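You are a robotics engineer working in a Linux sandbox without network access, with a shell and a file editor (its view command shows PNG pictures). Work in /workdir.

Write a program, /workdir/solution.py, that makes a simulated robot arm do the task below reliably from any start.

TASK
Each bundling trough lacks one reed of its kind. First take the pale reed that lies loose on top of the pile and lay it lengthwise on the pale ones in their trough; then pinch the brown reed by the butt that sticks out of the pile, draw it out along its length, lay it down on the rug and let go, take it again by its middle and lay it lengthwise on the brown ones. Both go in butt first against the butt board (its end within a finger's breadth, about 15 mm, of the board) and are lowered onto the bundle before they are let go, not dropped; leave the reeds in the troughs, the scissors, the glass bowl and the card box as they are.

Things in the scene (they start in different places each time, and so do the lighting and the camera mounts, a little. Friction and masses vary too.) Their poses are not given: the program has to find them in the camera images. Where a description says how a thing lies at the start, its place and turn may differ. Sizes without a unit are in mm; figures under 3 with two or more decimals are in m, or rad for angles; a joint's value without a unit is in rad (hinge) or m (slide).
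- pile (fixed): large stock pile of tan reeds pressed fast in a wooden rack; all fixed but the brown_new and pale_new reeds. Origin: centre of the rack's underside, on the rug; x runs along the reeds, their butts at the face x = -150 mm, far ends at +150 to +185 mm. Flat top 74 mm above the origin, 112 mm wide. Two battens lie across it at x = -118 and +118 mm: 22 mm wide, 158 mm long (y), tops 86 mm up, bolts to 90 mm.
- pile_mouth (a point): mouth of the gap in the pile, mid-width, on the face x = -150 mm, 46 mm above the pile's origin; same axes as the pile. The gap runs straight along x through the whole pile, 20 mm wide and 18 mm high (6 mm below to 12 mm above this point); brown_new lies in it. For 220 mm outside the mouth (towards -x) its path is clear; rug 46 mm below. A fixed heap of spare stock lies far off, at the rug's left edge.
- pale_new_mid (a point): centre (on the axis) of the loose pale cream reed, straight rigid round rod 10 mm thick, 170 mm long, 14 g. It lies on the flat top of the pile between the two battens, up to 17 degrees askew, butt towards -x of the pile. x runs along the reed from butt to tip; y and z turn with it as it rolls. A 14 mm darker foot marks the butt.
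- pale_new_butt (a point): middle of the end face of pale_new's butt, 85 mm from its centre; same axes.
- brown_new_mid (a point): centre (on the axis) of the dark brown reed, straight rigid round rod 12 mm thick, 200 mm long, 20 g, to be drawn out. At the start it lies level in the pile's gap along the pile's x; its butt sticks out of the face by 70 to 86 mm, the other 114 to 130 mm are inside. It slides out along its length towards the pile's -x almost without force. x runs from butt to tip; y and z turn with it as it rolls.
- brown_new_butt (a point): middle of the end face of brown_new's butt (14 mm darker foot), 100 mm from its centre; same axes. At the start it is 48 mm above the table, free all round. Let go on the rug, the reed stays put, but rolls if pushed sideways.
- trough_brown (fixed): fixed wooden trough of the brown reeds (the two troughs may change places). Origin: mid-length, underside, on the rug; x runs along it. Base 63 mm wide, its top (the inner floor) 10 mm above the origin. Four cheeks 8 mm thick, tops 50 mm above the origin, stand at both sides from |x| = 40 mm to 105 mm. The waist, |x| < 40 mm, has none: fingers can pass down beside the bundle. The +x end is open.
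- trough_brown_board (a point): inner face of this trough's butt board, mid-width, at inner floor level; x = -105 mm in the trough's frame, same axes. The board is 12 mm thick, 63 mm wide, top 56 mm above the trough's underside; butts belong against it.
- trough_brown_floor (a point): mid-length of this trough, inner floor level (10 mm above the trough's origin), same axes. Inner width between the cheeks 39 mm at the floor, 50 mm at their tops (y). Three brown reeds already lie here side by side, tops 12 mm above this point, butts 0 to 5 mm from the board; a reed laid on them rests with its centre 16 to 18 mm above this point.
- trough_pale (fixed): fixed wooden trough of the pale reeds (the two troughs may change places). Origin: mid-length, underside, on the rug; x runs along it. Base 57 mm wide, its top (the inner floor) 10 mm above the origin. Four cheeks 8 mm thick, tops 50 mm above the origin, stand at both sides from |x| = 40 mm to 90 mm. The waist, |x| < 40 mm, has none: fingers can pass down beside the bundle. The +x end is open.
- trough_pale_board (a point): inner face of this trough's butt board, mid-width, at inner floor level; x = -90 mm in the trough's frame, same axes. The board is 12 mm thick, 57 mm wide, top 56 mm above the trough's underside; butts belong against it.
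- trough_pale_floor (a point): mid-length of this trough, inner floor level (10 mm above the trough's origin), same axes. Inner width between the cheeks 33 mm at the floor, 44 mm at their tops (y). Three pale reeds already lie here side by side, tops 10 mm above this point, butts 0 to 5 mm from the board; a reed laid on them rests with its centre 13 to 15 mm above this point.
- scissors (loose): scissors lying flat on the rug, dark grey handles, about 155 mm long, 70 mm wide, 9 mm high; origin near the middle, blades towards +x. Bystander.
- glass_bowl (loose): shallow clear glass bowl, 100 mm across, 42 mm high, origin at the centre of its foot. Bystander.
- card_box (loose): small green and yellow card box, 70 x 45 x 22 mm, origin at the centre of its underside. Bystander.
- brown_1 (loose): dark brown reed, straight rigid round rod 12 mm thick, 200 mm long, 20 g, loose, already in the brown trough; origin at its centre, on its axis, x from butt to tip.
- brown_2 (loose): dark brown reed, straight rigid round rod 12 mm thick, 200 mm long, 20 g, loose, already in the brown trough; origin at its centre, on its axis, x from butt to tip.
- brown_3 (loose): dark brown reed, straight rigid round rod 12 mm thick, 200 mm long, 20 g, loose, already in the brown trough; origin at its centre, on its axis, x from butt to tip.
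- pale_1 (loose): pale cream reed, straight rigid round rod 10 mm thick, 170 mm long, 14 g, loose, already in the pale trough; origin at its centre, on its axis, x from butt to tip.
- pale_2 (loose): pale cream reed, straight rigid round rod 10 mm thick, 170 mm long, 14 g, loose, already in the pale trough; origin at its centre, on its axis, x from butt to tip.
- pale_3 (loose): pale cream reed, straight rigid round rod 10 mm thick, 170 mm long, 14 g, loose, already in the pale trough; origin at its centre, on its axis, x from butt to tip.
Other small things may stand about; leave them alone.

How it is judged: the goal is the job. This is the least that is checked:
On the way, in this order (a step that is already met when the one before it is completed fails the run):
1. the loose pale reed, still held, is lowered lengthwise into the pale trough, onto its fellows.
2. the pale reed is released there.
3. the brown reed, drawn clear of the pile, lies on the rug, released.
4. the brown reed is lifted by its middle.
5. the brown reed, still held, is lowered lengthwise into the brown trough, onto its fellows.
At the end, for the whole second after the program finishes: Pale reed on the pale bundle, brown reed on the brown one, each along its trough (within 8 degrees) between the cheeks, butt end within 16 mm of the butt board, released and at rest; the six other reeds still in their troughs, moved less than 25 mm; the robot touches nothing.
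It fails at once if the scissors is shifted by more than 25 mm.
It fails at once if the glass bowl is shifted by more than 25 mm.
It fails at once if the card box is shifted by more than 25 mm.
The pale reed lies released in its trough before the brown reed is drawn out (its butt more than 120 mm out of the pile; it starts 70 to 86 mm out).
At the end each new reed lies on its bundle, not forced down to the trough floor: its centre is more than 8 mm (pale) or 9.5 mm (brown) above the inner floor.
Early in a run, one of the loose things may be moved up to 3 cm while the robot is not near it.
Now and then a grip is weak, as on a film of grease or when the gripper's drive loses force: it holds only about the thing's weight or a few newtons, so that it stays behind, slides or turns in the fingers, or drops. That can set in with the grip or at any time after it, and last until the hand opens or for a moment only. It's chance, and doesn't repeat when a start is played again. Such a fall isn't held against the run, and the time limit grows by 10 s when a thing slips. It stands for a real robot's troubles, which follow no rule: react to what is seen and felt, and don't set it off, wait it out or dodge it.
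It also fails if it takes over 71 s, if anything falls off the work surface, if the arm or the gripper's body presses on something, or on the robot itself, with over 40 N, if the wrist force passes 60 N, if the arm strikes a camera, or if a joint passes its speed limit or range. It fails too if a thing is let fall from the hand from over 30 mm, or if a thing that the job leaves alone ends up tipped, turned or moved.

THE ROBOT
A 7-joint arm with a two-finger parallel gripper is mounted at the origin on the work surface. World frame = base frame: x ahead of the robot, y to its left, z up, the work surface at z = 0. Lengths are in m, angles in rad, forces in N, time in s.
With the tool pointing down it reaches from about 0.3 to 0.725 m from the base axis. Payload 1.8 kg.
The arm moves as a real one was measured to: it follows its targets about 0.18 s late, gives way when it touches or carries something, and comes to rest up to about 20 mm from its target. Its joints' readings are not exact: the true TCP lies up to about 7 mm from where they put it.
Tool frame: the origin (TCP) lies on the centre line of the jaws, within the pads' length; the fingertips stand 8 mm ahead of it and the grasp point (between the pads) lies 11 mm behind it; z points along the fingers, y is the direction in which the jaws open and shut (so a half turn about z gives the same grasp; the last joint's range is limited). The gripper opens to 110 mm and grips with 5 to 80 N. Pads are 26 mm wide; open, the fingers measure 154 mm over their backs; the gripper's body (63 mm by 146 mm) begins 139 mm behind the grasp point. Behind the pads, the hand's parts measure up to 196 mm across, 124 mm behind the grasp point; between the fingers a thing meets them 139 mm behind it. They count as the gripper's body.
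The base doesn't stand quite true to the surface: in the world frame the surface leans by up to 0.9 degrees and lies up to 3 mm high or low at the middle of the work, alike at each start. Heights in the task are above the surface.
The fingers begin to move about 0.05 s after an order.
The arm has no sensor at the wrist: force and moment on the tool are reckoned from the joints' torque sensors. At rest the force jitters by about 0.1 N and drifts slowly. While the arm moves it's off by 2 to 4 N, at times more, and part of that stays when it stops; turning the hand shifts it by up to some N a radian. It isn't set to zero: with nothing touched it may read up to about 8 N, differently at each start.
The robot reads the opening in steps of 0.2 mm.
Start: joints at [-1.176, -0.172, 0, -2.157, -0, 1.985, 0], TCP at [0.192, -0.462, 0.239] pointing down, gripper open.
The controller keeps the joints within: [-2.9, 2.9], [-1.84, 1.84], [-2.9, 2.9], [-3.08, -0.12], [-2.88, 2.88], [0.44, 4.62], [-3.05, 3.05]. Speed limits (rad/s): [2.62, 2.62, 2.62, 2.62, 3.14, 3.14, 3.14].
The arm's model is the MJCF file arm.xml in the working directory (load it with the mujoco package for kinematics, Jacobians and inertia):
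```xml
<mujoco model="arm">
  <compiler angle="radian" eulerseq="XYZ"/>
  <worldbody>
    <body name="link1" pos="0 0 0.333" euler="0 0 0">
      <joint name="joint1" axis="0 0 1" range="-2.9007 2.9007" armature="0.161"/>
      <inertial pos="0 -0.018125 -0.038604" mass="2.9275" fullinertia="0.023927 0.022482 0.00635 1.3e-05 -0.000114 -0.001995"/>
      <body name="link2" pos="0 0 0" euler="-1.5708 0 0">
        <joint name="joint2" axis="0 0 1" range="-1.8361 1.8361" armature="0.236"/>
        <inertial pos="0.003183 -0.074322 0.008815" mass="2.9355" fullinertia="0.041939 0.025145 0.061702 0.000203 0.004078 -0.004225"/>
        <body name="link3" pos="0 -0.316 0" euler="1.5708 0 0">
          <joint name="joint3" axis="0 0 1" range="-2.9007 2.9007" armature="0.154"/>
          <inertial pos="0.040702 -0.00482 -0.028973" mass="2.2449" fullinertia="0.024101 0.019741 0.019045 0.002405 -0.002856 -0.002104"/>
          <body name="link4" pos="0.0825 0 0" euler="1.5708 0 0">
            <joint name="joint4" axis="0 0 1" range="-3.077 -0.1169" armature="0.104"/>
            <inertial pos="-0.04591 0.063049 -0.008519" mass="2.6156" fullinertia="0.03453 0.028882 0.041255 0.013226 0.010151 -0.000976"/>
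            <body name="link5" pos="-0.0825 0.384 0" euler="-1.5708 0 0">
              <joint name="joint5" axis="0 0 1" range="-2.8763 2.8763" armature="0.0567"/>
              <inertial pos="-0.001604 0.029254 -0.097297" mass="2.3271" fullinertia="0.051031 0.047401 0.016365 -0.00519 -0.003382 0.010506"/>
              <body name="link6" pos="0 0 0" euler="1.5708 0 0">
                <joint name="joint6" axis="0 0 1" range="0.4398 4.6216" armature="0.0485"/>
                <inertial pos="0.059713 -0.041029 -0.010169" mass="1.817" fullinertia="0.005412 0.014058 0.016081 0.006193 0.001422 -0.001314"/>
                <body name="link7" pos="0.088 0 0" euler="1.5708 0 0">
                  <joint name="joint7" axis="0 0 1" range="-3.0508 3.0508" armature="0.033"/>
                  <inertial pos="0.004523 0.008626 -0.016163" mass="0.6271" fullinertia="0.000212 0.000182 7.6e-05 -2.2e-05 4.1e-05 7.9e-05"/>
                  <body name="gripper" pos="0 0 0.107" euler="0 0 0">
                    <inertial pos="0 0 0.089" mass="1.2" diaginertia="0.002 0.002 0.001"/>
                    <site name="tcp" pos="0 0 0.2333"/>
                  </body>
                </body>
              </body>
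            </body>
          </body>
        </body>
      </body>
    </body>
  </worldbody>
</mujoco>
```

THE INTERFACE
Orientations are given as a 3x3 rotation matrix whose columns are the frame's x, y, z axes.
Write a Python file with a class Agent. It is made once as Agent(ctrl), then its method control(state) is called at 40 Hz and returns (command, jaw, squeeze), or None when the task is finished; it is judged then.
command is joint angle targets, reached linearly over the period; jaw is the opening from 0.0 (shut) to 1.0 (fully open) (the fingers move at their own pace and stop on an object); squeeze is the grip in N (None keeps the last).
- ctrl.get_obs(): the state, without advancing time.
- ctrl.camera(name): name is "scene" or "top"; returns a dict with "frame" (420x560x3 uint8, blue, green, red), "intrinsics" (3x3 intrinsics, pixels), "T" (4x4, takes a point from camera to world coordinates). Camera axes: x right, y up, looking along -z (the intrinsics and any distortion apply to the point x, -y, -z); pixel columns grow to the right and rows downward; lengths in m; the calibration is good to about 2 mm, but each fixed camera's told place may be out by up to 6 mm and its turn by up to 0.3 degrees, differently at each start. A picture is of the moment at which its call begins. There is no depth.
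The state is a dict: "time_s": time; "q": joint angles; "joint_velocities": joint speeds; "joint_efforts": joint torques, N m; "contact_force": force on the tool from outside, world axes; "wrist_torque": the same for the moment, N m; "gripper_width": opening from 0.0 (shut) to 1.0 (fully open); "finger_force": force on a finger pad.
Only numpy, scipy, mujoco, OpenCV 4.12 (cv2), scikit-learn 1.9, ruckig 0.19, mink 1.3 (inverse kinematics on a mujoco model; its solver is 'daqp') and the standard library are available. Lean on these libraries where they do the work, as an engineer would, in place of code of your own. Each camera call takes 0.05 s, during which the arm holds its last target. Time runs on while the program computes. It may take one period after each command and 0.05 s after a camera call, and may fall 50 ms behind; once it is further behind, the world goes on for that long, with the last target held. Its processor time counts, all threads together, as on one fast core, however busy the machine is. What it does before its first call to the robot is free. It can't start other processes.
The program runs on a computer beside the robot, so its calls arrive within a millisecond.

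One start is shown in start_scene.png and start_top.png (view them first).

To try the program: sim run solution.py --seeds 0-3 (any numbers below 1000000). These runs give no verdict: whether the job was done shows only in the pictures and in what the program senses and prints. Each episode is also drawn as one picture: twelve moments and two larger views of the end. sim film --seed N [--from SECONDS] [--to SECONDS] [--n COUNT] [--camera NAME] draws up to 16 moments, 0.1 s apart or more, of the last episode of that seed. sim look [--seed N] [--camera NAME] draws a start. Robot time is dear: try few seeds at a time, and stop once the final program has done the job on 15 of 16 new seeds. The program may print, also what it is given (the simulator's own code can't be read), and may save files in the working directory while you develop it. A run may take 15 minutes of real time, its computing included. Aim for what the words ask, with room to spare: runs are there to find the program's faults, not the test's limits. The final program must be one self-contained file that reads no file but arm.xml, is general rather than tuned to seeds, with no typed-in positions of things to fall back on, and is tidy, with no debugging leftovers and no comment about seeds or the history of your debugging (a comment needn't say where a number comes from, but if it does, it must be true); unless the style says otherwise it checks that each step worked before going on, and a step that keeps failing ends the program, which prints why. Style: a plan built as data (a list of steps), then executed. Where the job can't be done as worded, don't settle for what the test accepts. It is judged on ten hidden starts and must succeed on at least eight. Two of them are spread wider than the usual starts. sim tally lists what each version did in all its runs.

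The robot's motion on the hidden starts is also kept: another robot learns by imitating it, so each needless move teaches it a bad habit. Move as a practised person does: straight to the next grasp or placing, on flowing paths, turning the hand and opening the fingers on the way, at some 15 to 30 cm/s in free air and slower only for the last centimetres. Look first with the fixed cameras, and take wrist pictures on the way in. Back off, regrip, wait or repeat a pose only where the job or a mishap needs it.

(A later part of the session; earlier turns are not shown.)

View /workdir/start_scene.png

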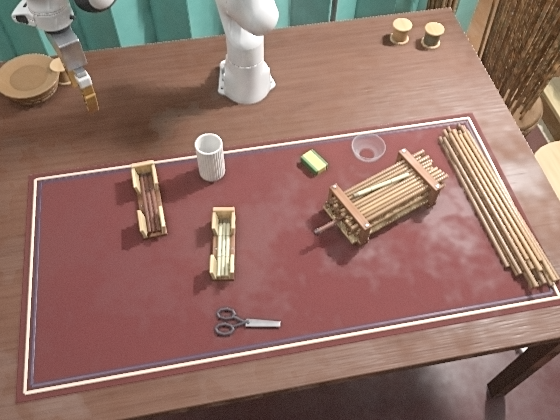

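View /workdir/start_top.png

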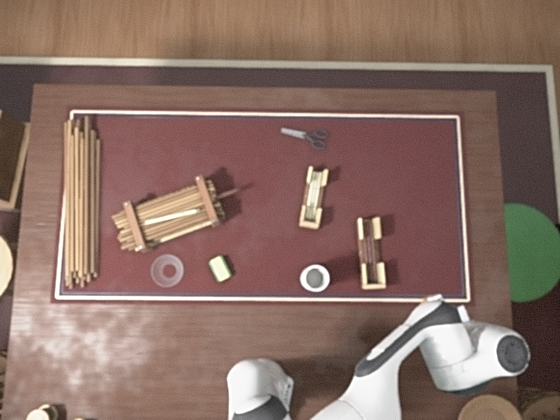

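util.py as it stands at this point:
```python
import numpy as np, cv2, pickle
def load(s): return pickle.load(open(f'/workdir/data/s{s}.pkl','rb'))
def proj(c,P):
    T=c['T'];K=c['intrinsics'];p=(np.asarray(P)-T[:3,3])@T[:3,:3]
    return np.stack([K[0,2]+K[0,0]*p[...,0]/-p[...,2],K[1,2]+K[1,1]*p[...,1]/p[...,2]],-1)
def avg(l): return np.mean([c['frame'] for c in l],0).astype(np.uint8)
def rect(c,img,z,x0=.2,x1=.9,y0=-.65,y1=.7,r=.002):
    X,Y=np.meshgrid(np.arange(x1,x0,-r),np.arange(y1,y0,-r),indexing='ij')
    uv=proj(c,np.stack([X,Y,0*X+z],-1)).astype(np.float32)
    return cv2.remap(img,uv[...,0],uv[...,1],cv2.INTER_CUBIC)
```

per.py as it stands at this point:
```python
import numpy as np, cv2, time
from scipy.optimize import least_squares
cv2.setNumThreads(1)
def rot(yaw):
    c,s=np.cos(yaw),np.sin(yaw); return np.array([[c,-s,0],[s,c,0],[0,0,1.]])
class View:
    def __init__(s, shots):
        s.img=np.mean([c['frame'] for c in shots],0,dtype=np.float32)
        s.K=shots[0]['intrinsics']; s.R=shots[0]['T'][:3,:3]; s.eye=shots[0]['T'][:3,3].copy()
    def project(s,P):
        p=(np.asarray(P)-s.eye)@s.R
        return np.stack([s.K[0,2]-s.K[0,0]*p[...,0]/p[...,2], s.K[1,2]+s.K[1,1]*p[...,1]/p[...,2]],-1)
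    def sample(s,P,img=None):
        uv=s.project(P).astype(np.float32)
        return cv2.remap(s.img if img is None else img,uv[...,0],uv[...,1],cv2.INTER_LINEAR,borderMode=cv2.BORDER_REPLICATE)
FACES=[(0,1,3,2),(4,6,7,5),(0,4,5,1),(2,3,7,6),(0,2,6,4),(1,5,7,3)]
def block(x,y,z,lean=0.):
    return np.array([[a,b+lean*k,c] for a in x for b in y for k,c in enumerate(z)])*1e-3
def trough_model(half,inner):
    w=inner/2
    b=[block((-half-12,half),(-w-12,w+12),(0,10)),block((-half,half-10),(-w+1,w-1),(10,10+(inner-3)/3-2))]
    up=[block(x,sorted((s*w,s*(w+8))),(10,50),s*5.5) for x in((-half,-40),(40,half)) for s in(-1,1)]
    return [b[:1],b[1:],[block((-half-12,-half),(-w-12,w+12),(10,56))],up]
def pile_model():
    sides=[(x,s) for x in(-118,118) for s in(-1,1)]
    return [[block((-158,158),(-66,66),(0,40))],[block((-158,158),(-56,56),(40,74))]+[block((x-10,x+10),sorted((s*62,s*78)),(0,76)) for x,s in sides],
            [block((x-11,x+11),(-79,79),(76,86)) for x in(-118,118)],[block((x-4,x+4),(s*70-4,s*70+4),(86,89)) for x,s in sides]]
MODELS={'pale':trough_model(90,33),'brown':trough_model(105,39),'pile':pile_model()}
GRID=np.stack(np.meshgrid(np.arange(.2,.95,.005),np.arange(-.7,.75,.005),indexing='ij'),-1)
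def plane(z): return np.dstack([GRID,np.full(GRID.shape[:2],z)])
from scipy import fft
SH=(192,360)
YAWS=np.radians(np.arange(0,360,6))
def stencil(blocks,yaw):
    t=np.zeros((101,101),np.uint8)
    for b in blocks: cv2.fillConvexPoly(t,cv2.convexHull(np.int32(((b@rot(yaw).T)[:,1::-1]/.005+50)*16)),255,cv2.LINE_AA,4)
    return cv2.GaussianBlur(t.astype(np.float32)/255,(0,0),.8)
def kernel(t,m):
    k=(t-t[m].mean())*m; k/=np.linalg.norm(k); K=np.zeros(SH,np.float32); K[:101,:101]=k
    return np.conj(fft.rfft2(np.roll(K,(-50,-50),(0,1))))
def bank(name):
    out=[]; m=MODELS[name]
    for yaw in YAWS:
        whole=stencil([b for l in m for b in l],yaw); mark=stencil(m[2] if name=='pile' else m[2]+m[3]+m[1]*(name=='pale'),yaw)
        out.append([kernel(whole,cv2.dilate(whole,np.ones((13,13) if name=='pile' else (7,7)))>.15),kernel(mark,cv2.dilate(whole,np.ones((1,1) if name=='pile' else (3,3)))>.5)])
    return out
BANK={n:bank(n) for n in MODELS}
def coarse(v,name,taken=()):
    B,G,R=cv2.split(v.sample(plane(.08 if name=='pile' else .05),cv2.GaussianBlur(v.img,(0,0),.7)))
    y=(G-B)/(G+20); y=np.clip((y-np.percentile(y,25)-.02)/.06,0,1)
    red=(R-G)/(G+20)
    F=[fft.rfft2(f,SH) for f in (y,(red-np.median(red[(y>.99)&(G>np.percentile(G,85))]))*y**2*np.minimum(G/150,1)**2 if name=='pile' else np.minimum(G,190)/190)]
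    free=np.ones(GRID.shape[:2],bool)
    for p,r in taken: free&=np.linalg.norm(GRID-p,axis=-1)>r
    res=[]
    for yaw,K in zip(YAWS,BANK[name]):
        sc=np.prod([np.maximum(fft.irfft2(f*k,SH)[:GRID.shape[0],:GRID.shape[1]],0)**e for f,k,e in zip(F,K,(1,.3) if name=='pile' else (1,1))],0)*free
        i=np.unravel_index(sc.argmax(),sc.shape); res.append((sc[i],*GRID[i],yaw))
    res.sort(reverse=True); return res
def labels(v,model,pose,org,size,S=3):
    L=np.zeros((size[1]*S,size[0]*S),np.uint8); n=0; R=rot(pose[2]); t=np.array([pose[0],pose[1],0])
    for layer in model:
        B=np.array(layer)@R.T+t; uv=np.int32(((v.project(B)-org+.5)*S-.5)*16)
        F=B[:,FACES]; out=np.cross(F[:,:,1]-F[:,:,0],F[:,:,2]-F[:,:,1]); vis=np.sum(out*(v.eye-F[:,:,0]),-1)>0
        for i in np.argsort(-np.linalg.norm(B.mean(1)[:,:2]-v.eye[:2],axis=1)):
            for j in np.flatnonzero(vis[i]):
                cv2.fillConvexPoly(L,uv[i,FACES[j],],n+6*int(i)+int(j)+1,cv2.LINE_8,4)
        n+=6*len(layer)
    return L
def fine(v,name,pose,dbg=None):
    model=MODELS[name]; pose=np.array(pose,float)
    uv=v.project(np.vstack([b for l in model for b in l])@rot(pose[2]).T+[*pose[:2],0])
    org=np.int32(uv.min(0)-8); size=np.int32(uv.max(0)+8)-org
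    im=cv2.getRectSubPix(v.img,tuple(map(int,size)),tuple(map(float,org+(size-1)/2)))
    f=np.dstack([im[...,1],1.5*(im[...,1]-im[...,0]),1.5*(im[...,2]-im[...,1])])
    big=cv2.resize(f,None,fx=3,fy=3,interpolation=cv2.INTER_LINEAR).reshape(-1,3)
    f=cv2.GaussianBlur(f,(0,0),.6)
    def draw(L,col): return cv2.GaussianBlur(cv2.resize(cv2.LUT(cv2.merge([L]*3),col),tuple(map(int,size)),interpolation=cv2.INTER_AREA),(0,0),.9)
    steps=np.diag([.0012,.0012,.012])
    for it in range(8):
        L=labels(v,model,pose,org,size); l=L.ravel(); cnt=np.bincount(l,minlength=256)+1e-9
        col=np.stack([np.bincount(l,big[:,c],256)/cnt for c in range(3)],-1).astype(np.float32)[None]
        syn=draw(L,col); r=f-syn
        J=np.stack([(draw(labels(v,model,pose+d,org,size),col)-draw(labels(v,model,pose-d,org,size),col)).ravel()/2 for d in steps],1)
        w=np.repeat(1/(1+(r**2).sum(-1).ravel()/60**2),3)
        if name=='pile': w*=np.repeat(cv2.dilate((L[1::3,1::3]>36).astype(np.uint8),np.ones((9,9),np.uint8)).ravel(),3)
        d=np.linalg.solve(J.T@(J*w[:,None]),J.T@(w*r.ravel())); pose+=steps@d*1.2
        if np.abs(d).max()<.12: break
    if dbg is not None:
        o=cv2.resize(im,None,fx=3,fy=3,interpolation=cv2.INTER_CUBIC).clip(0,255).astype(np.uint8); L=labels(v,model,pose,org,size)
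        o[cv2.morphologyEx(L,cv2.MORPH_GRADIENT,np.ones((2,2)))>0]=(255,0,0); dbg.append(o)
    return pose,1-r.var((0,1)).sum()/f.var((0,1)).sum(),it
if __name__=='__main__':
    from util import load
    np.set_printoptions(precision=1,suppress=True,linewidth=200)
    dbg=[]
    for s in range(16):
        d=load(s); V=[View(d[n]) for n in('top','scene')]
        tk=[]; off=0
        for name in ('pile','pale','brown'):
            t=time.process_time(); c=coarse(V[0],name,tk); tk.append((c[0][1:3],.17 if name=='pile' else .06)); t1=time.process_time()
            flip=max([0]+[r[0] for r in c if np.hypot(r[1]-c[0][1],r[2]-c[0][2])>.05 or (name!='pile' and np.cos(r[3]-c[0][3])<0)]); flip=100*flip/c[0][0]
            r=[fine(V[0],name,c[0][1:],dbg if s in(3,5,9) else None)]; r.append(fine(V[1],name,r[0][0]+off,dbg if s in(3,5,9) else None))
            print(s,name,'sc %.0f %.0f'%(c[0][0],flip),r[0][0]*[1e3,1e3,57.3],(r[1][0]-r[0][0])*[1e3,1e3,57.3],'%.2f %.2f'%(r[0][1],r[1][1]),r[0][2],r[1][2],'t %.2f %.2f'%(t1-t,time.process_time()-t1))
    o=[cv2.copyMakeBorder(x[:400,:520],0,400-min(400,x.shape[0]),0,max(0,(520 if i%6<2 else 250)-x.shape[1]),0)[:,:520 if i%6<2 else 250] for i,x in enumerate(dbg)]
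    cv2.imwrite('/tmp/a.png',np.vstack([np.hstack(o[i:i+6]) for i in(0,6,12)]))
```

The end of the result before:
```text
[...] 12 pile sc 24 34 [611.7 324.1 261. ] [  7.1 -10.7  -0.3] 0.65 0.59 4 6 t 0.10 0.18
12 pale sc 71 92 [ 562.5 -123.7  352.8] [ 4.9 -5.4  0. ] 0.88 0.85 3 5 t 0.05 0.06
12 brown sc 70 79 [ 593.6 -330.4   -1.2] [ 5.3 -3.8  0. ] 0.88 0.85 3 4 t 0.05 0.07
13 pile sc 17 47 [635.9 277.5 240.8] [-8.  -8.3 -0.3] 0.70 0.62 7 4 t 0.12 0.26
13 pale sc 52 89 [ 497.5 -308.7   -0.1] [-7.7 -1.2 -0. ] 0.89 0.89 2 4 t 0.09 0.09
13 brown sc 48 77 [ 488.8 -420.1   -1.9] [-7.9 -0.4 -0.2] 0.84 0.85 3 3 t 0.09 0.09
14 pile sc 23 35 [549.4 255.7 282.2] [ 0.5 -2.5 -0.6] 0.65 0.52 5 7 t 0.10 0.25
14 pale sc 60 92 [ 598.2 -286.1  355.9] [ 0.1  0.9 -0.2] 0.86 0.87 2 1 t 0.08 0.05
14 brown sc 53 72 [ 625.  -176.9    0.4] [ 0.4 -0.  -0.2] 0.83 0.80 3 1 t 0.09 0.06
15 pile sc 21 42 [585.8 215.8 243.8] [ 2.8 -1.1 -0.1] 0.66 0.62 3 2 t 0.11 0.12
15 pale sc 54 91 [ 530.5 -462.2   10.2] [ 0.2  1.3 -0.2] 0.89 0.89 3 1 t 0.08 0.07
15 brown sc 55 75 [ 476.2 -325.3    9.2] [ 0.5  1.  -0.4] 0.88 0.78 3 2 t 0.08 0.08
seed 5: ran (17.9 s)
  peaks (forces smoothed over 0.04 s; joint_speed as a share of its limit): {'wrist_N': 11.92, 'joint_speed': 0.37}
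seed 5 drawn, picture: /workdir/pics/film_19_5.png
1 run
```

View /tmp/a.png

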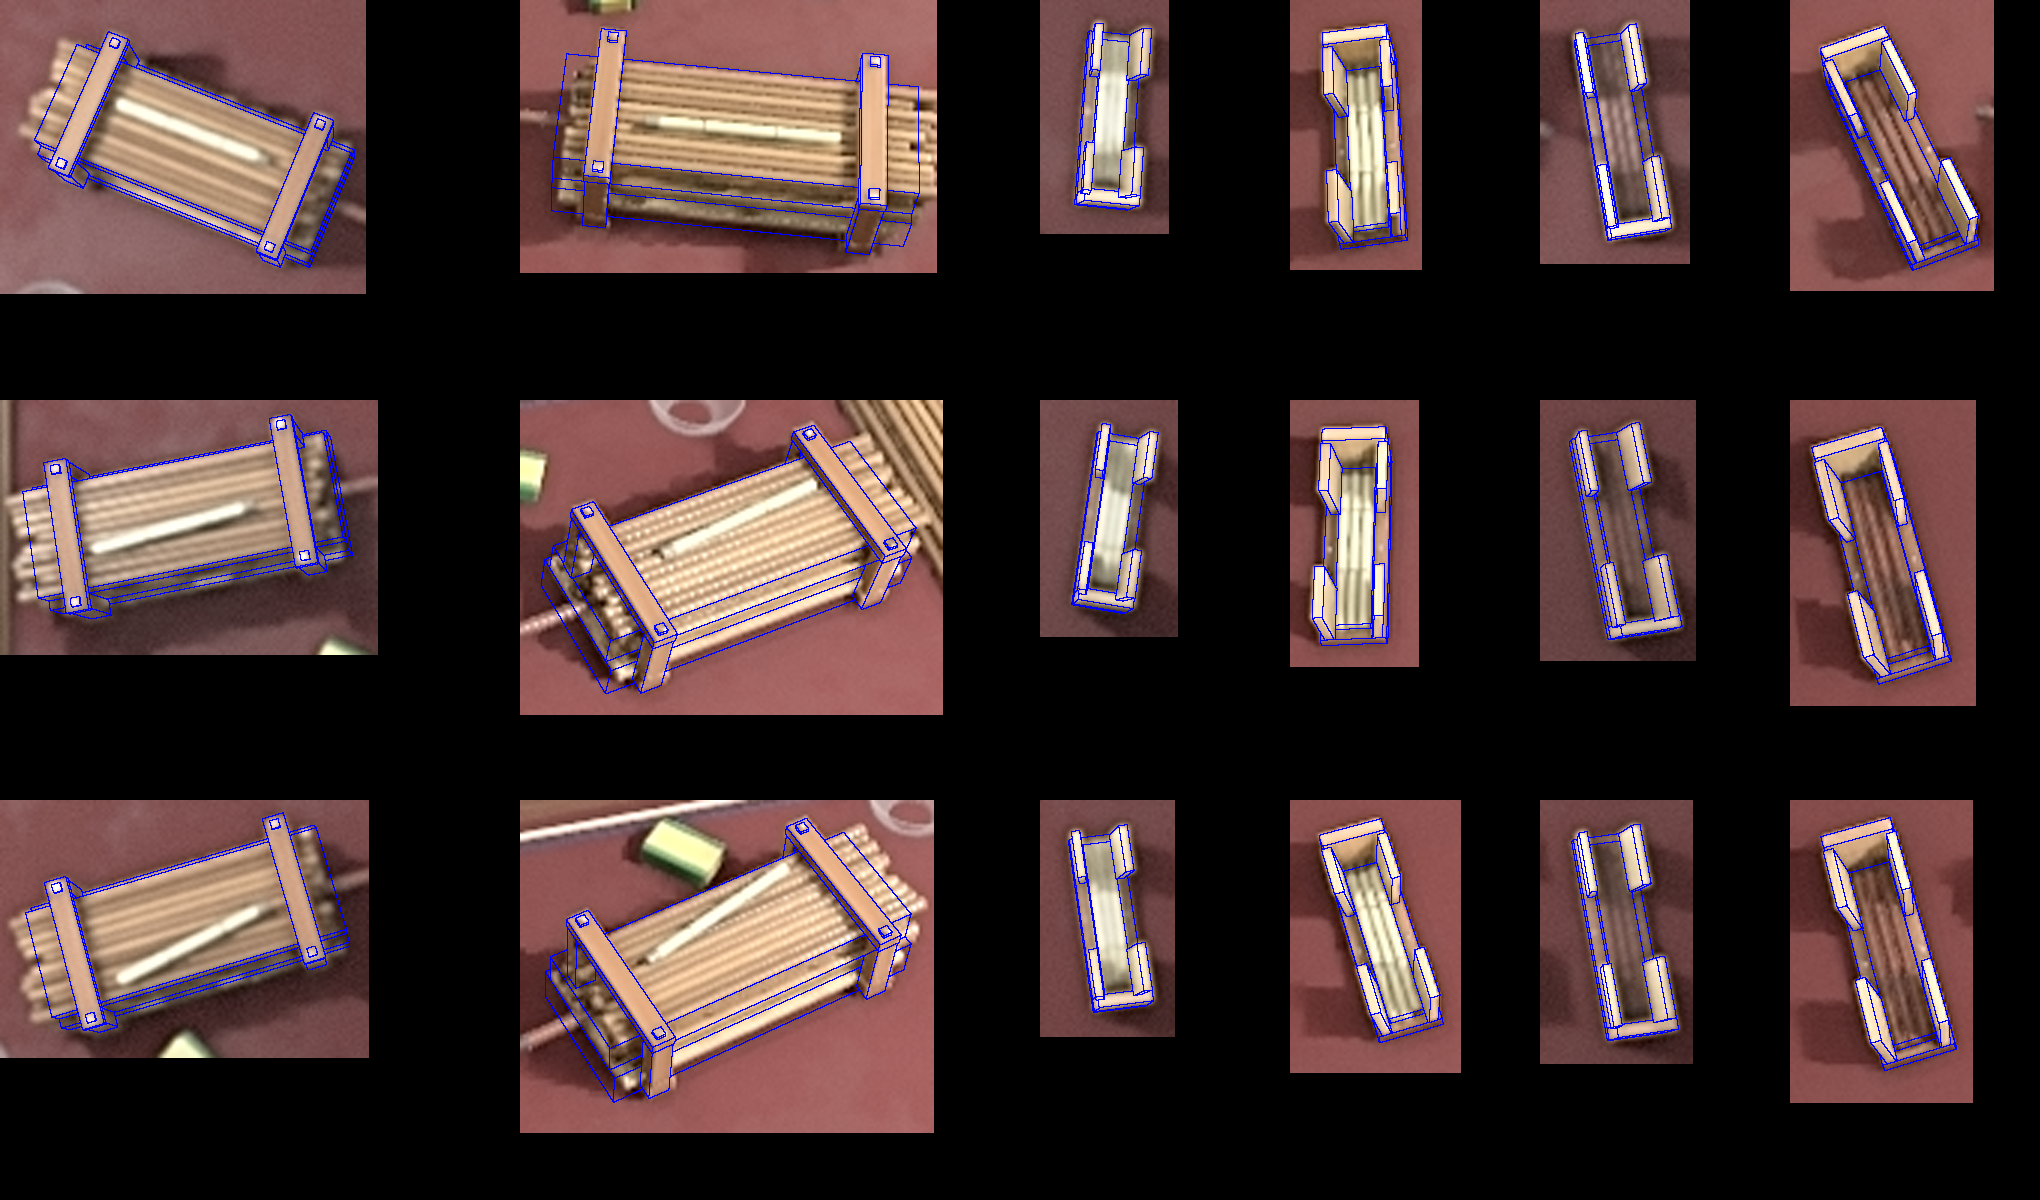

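```bash
cd /workdir; python -c "import matplotlib" ; cat > plot.py <<'E'
import numpy as np, cv2
def plot(t,rows,fn,W=1900,H=230):
    im=np.full((H*len(rows),W,3),255,np.uint8); C=[(0,0,220),(0,150,0),(220,0,0),(0,0,0),(200,0,200),(0,160,200),(160,160,0)]
    X=50+(t-t[0])/(t[-1]-t[0])*(W-60)
    for k,(n,y) in enumerate(rows):
        y=np.asarray(y,float).reshape(len(t),-1); lo,hi=np.nanmin(y),np.nanmax(y)+1e-9; f=lambda v:k*H+H-12-(v-lo)/(hi-lo)*(H-28)
        for s in range(int(np.ceil(t[0])),int(t[-1])+1):
            x=int(np.interp(s,t,X)); cv2.line(im,(x,k*H),(x,k*H+H),(225,)*3); cv2.putText(im,str(s),(x,k*H+H-2),0,.35,(0,0,0))
        st=10**np.floor(np.log10((hi-lo)/2)); st*=2 if (hi-lo)/st>10 else 1
        for v in np.arange(np.ceil(lo/st)*st,hi,st): cv2.line(im,(50,int(f(v))),(W,int(f(v))),(215,)*3); cv2.putText(im,'%g'%round(v,4),(2,int(f(v))),0,.4,(0,0,0))
        for j in range(y.shape[1]): cv2.polylines(im,[np.int32(np.c_[X,f(y[:,j])]*8)],False,C[j%7],1,cv2.LINE_AA,3)
        cv2.putText(im,n,(60,k*H+14),0,.5,(0,0,0))
    cv2.imwrite(fn,im)
import mujoco
M=mujoco.MjModel.from_xml_path('/workdir/arm.xml');D=mujoco.MjData(M)
def fk(q):
    D.qpos[:]=q;mujoco.mj_kinematics(M,D);return D.site_xpos[0].copy(),D.site_xmat[0].reshape(3,3).copy()
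E
python -c "
from plot import *;from util import *
L,P=pickle.load(open('exp.pkl','rb'))
t=np.array([l[0]['time_s'] for l in L]);q=np.array([l[0]['q'] for l in L]);c=np.array([l[1] for l in L]);x=np.array([l[2] for l in L]);p=np.array([fk(a)[0] for a in q])
dl=lambda a:np.stack([np.interp(t-.18,t+.025,b) for b in a.T],1)
plot(t,[('p',p),('p-x delayed mm',(p-dl(x)[:,:3])*1e3),('q-c mrad',(q-dl(c))*1e3),('F',[l[0]['contact_force'] for l in L]),('M',[l[0]['wrist_torque'] for l in L]),('w',[l[0]['gripper_width'] for l in L])],'/tmp/a.png')
o=[]
for st,a,b in P:
  r=[]
  for cam in (a,b):
    x,R=fk(st['q']);u=proj(cam,x);im=cv2.resize(cv2.getRectSubPix(cam['frame'],(80,120),(u[0],u[1]-25)),None,fx=5,fy=5,interpolation=cv2.INTER_CUBIC)
    for sx in(-1,1):
      for sy in(-1,1):
        v=(proj(cam,x+R@[.013*sx,sy*st['gripper_width']*.055,.008])-u+[40,85])*5;cv2.circle(im,tuple(np.int32(v)),2,(255,0,0),-1)
    r.append(im)
  o.append(np.vstack(r))
cv2.imwrite('/tmp/b.png',np.hstack(o))
"
```

View /tmp/a.png

View /tmp/b.png

View /workdir/pics/film_19_5.png

```text
Traceback (most recent call last):
  File "<string>", line 1, in <module>
    import matplotlib
ModuleNotFoundError: No module named 'matplotlib'
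```

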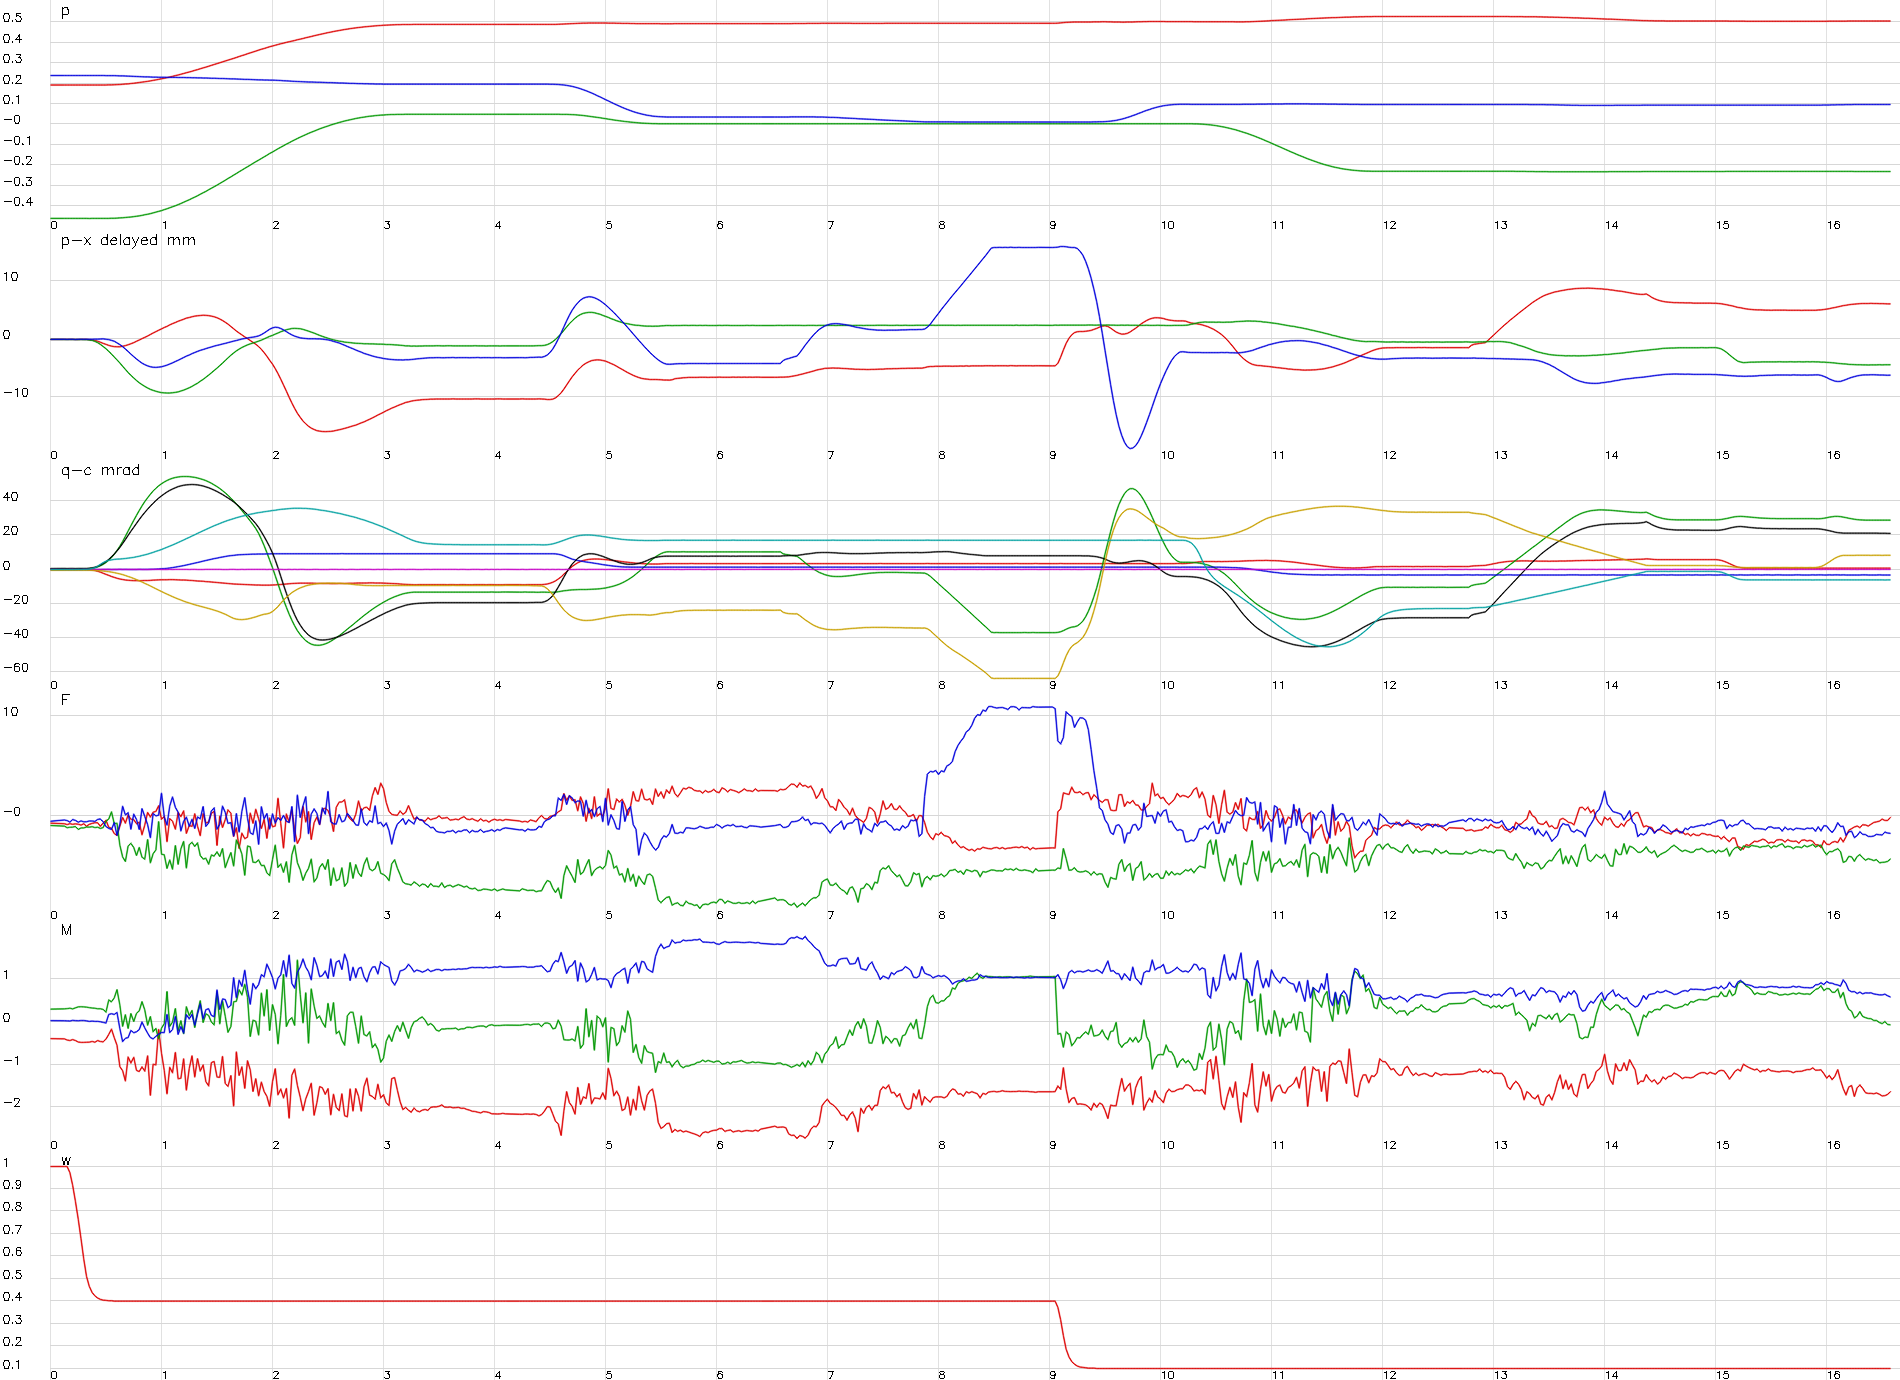

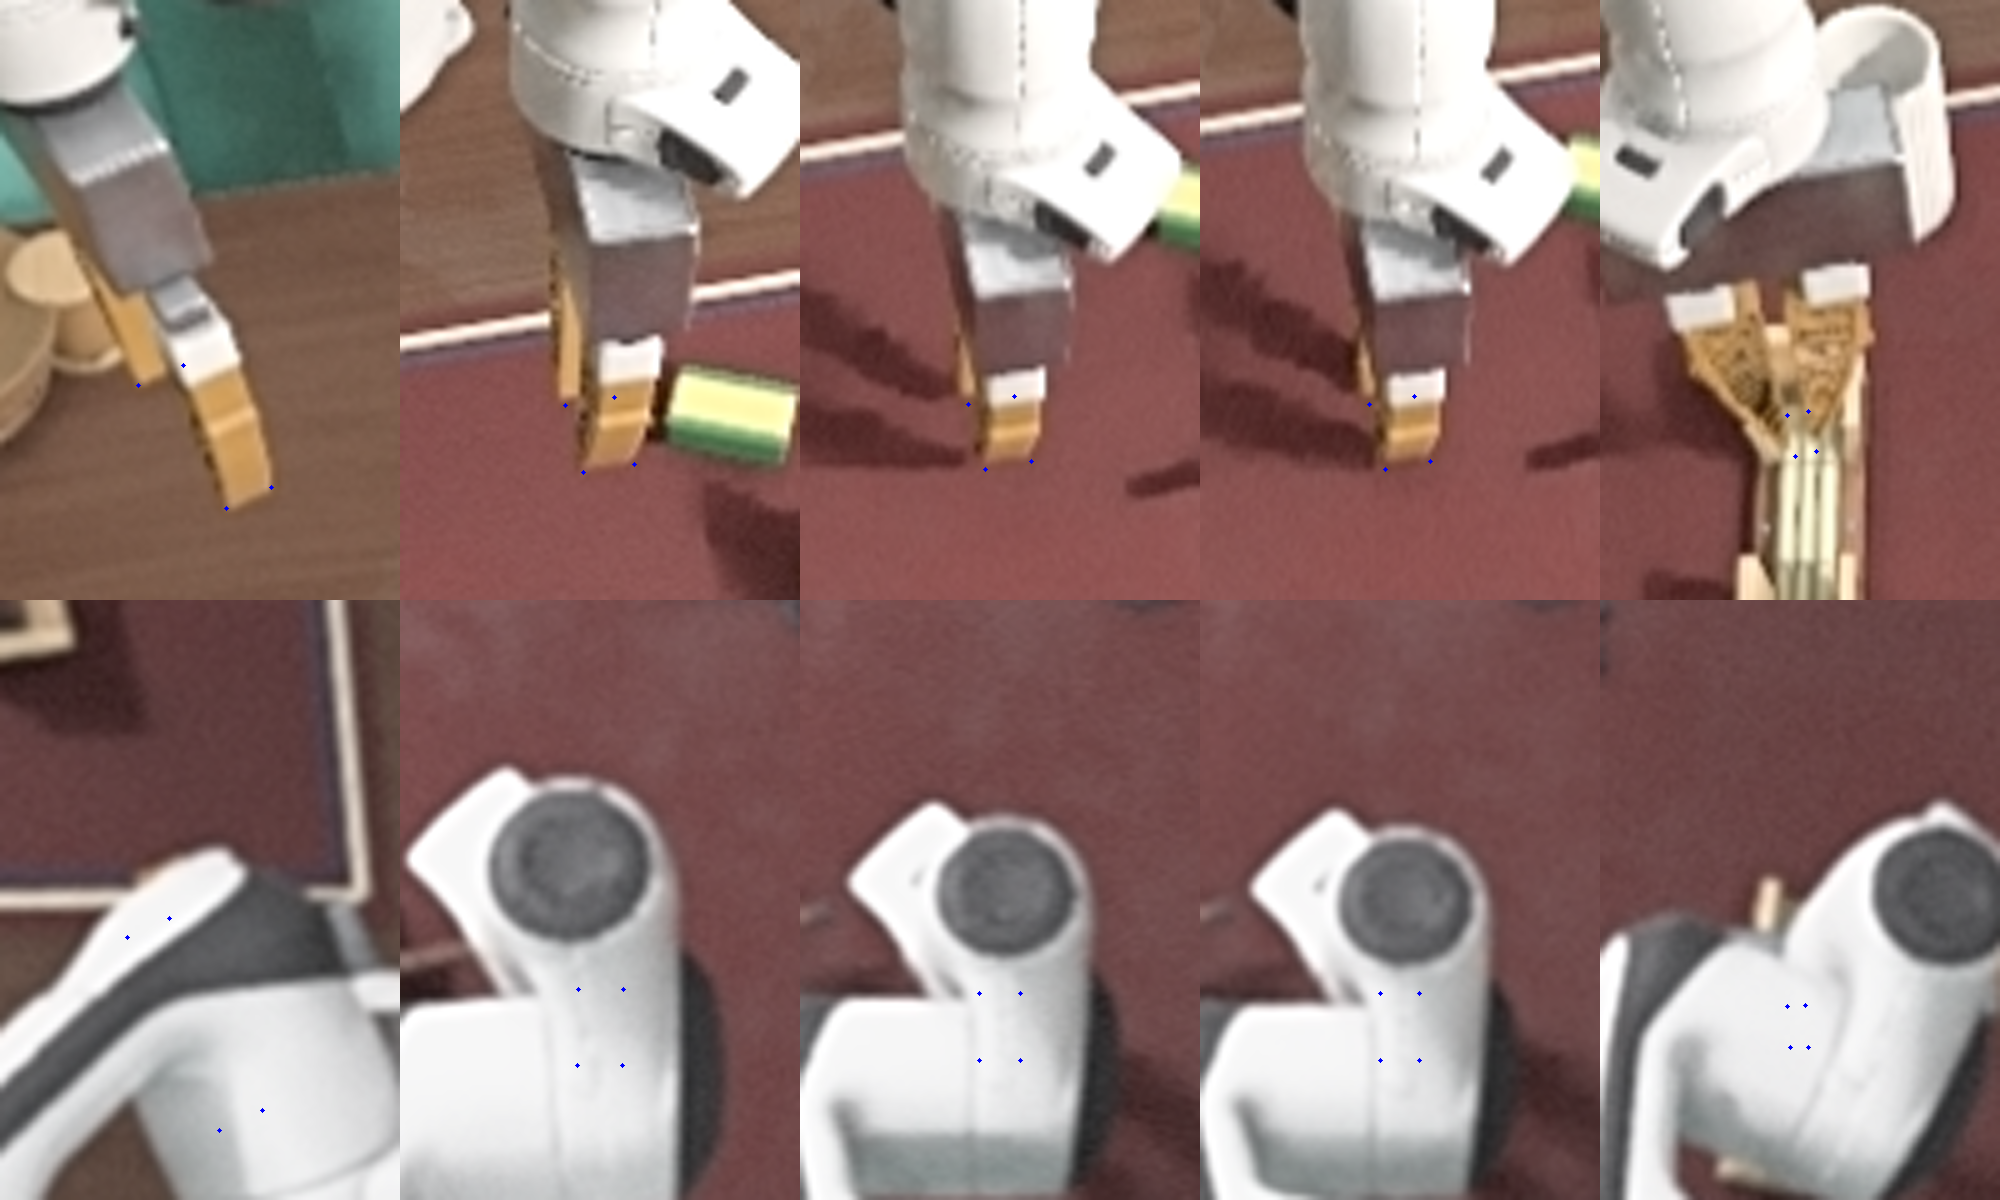

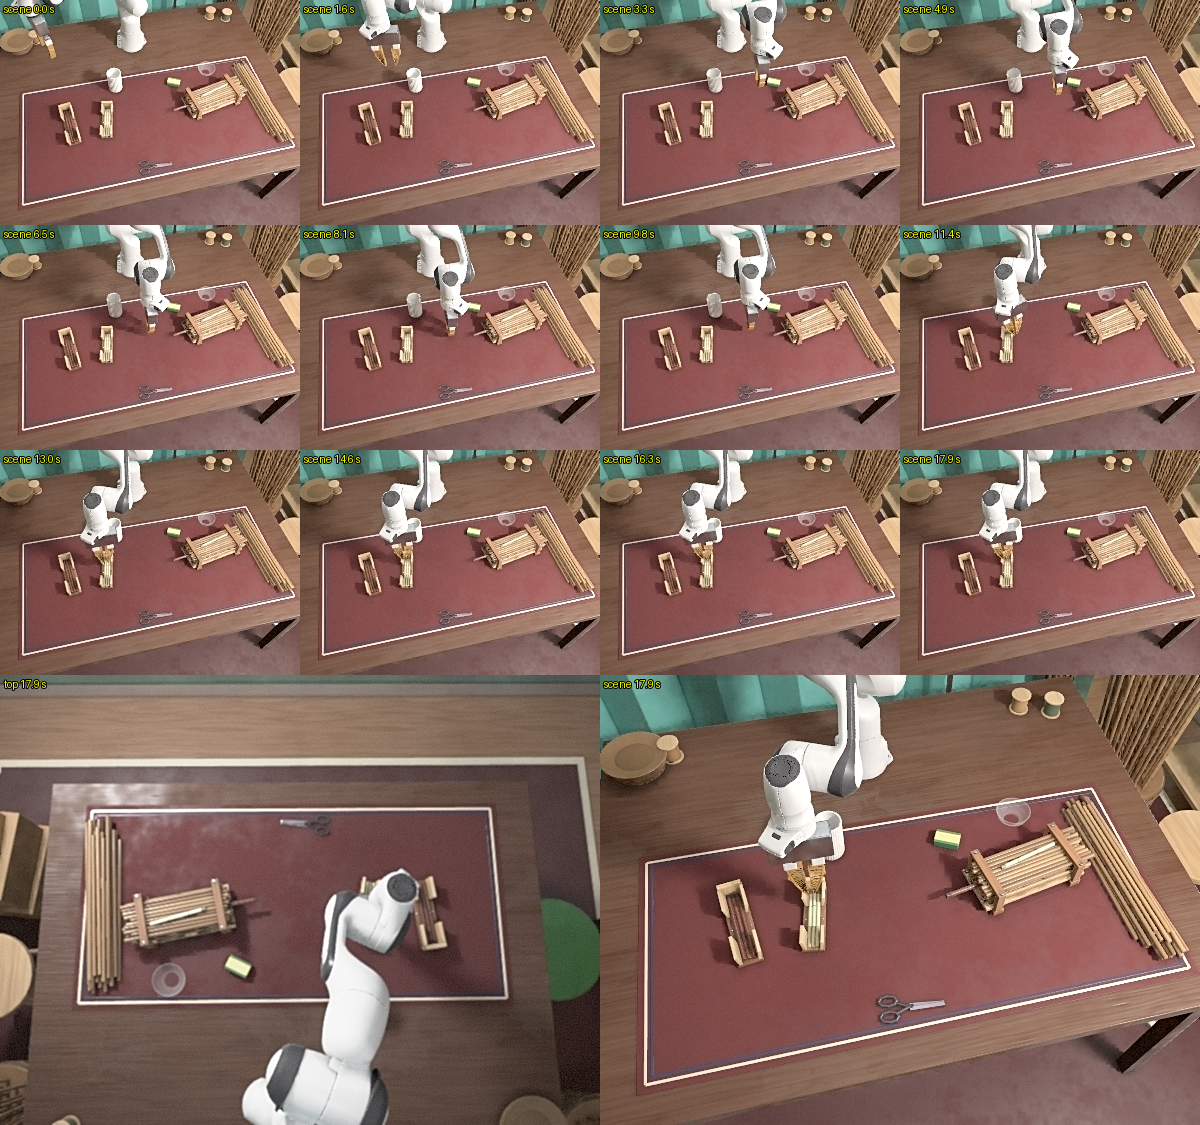

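```bash
cd /workdir; cat > ident.py <<'E'
import numpy as np, mujoco, pickle
from scipy.optimize import least_squares
np.set_printoptions(precision=3,suppress=True,linewidth=200)
class Arm:
    def __init__(s,p,q0):
        s.m=mujoco.MjModel.from_xml_path('/workdir/arm.xml'); s.m.opt.gravity[:]=0; s.m.opt.timestep=.005; s.d=mujoco.MjData(s.m); s.d.qpos[:]=q0
        s.m.dof_frictionloss[:]=np.abs(p[0:7]); s.m.dof_solimp[:,:2]=.999; s.m.dof_solref[:,0]=.01
        s.Kq=np.array([40,30,50,25,35,25,10.])*p[7]; s.Dq=np.array([4,6,5,5,3,2,1.])*p[8]; s.Kx=np.array([750*p[9]]*3+[15*p[10]]*3); s.Dx=np.array([37*p[11]]*3+[2*p[12]]*3); s.delay=p[13]; s.visc=p[14]
        s.T=[0.]; s.C=[np.array(q0)]; s.J=np.zeros((6,7)); mujoco.mj_forward(s.m,s.d); s.ext=None
    def step(s,c,n=1):
        s.T=s.T[-10:]+[s.d.time+.025]; s.C=s.C[-10:]+[np.array(c)]; C=np.array(s.C); d=s.d; J=s.J
        for i in range(5):
            u=np.interp(d.time-s.delay,s.T,np.arange(len(C))); k=min(int(u),len(C)-2); t=C[k]+(u-k)*(C[k+1]-C[k])
            mujoco.mj_jacSite(s.m,d,J[:3],J[3:],0)
            d.qfrc_applied[:]=(J.T@(s.Kx[:,None]*J)+np.diag(s.Kq))@(t-d.qpos)-(J.T@(s.Dx[:,None]*J)+np.diag(s.Dq+s.visc))@d.qvel
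            mujoco.mj_step(s.m,d)
        return d.qpos.copy()
if __name__=='__main__':
    L,P=pickle.load(open('exp.pkl','rb'))
    t=np.array([l[0]['time_s'] for l in L]);q=np.array([l[0]['q'] for l in L]);c=np.array([l[1] for l in L])
    ok=(t<7.8)|(t>10.3)
    def res(p):
        a=Arm(p,q[0]); o=[q[0]]
        for i in range(len(t)-1):
            for k in range(int(round((t[i+1]-t[i])/.025))-1): a.step(c[max(i-1,0)])
            o.append(a.step(c[i]))
        return ((np.array(o)-q)[ok]*1e3).ravel()
    p0=np.array([1,1,1,1,.7,.5,.4,1,1,1,1,1,1,.02,.3])
    r=least_squares(lambda p:np.r_[res(p),(p-p0)*10],p0,diff_step=.02,max_nfev=20); print(r.x,res(r.x).reshape(-1,7).std(0),res(p0).reshape(-1,7).std(0)); np.save('armp.npy',r.x)
E
OMP_NUM_THREADS=1 python ident.py
```

```text
[ 0.807  0.974  0.203  1.29   0.757  1.355  0.576  1.617  1.491  0.297  0.922  0.309  0.82   0.092 -0.401] [2.598 3.377 1.844 4.206 0.413 2.207 1.791] [21.837 12.883  2.747  9.564  7.5   23.893 12.195]
```

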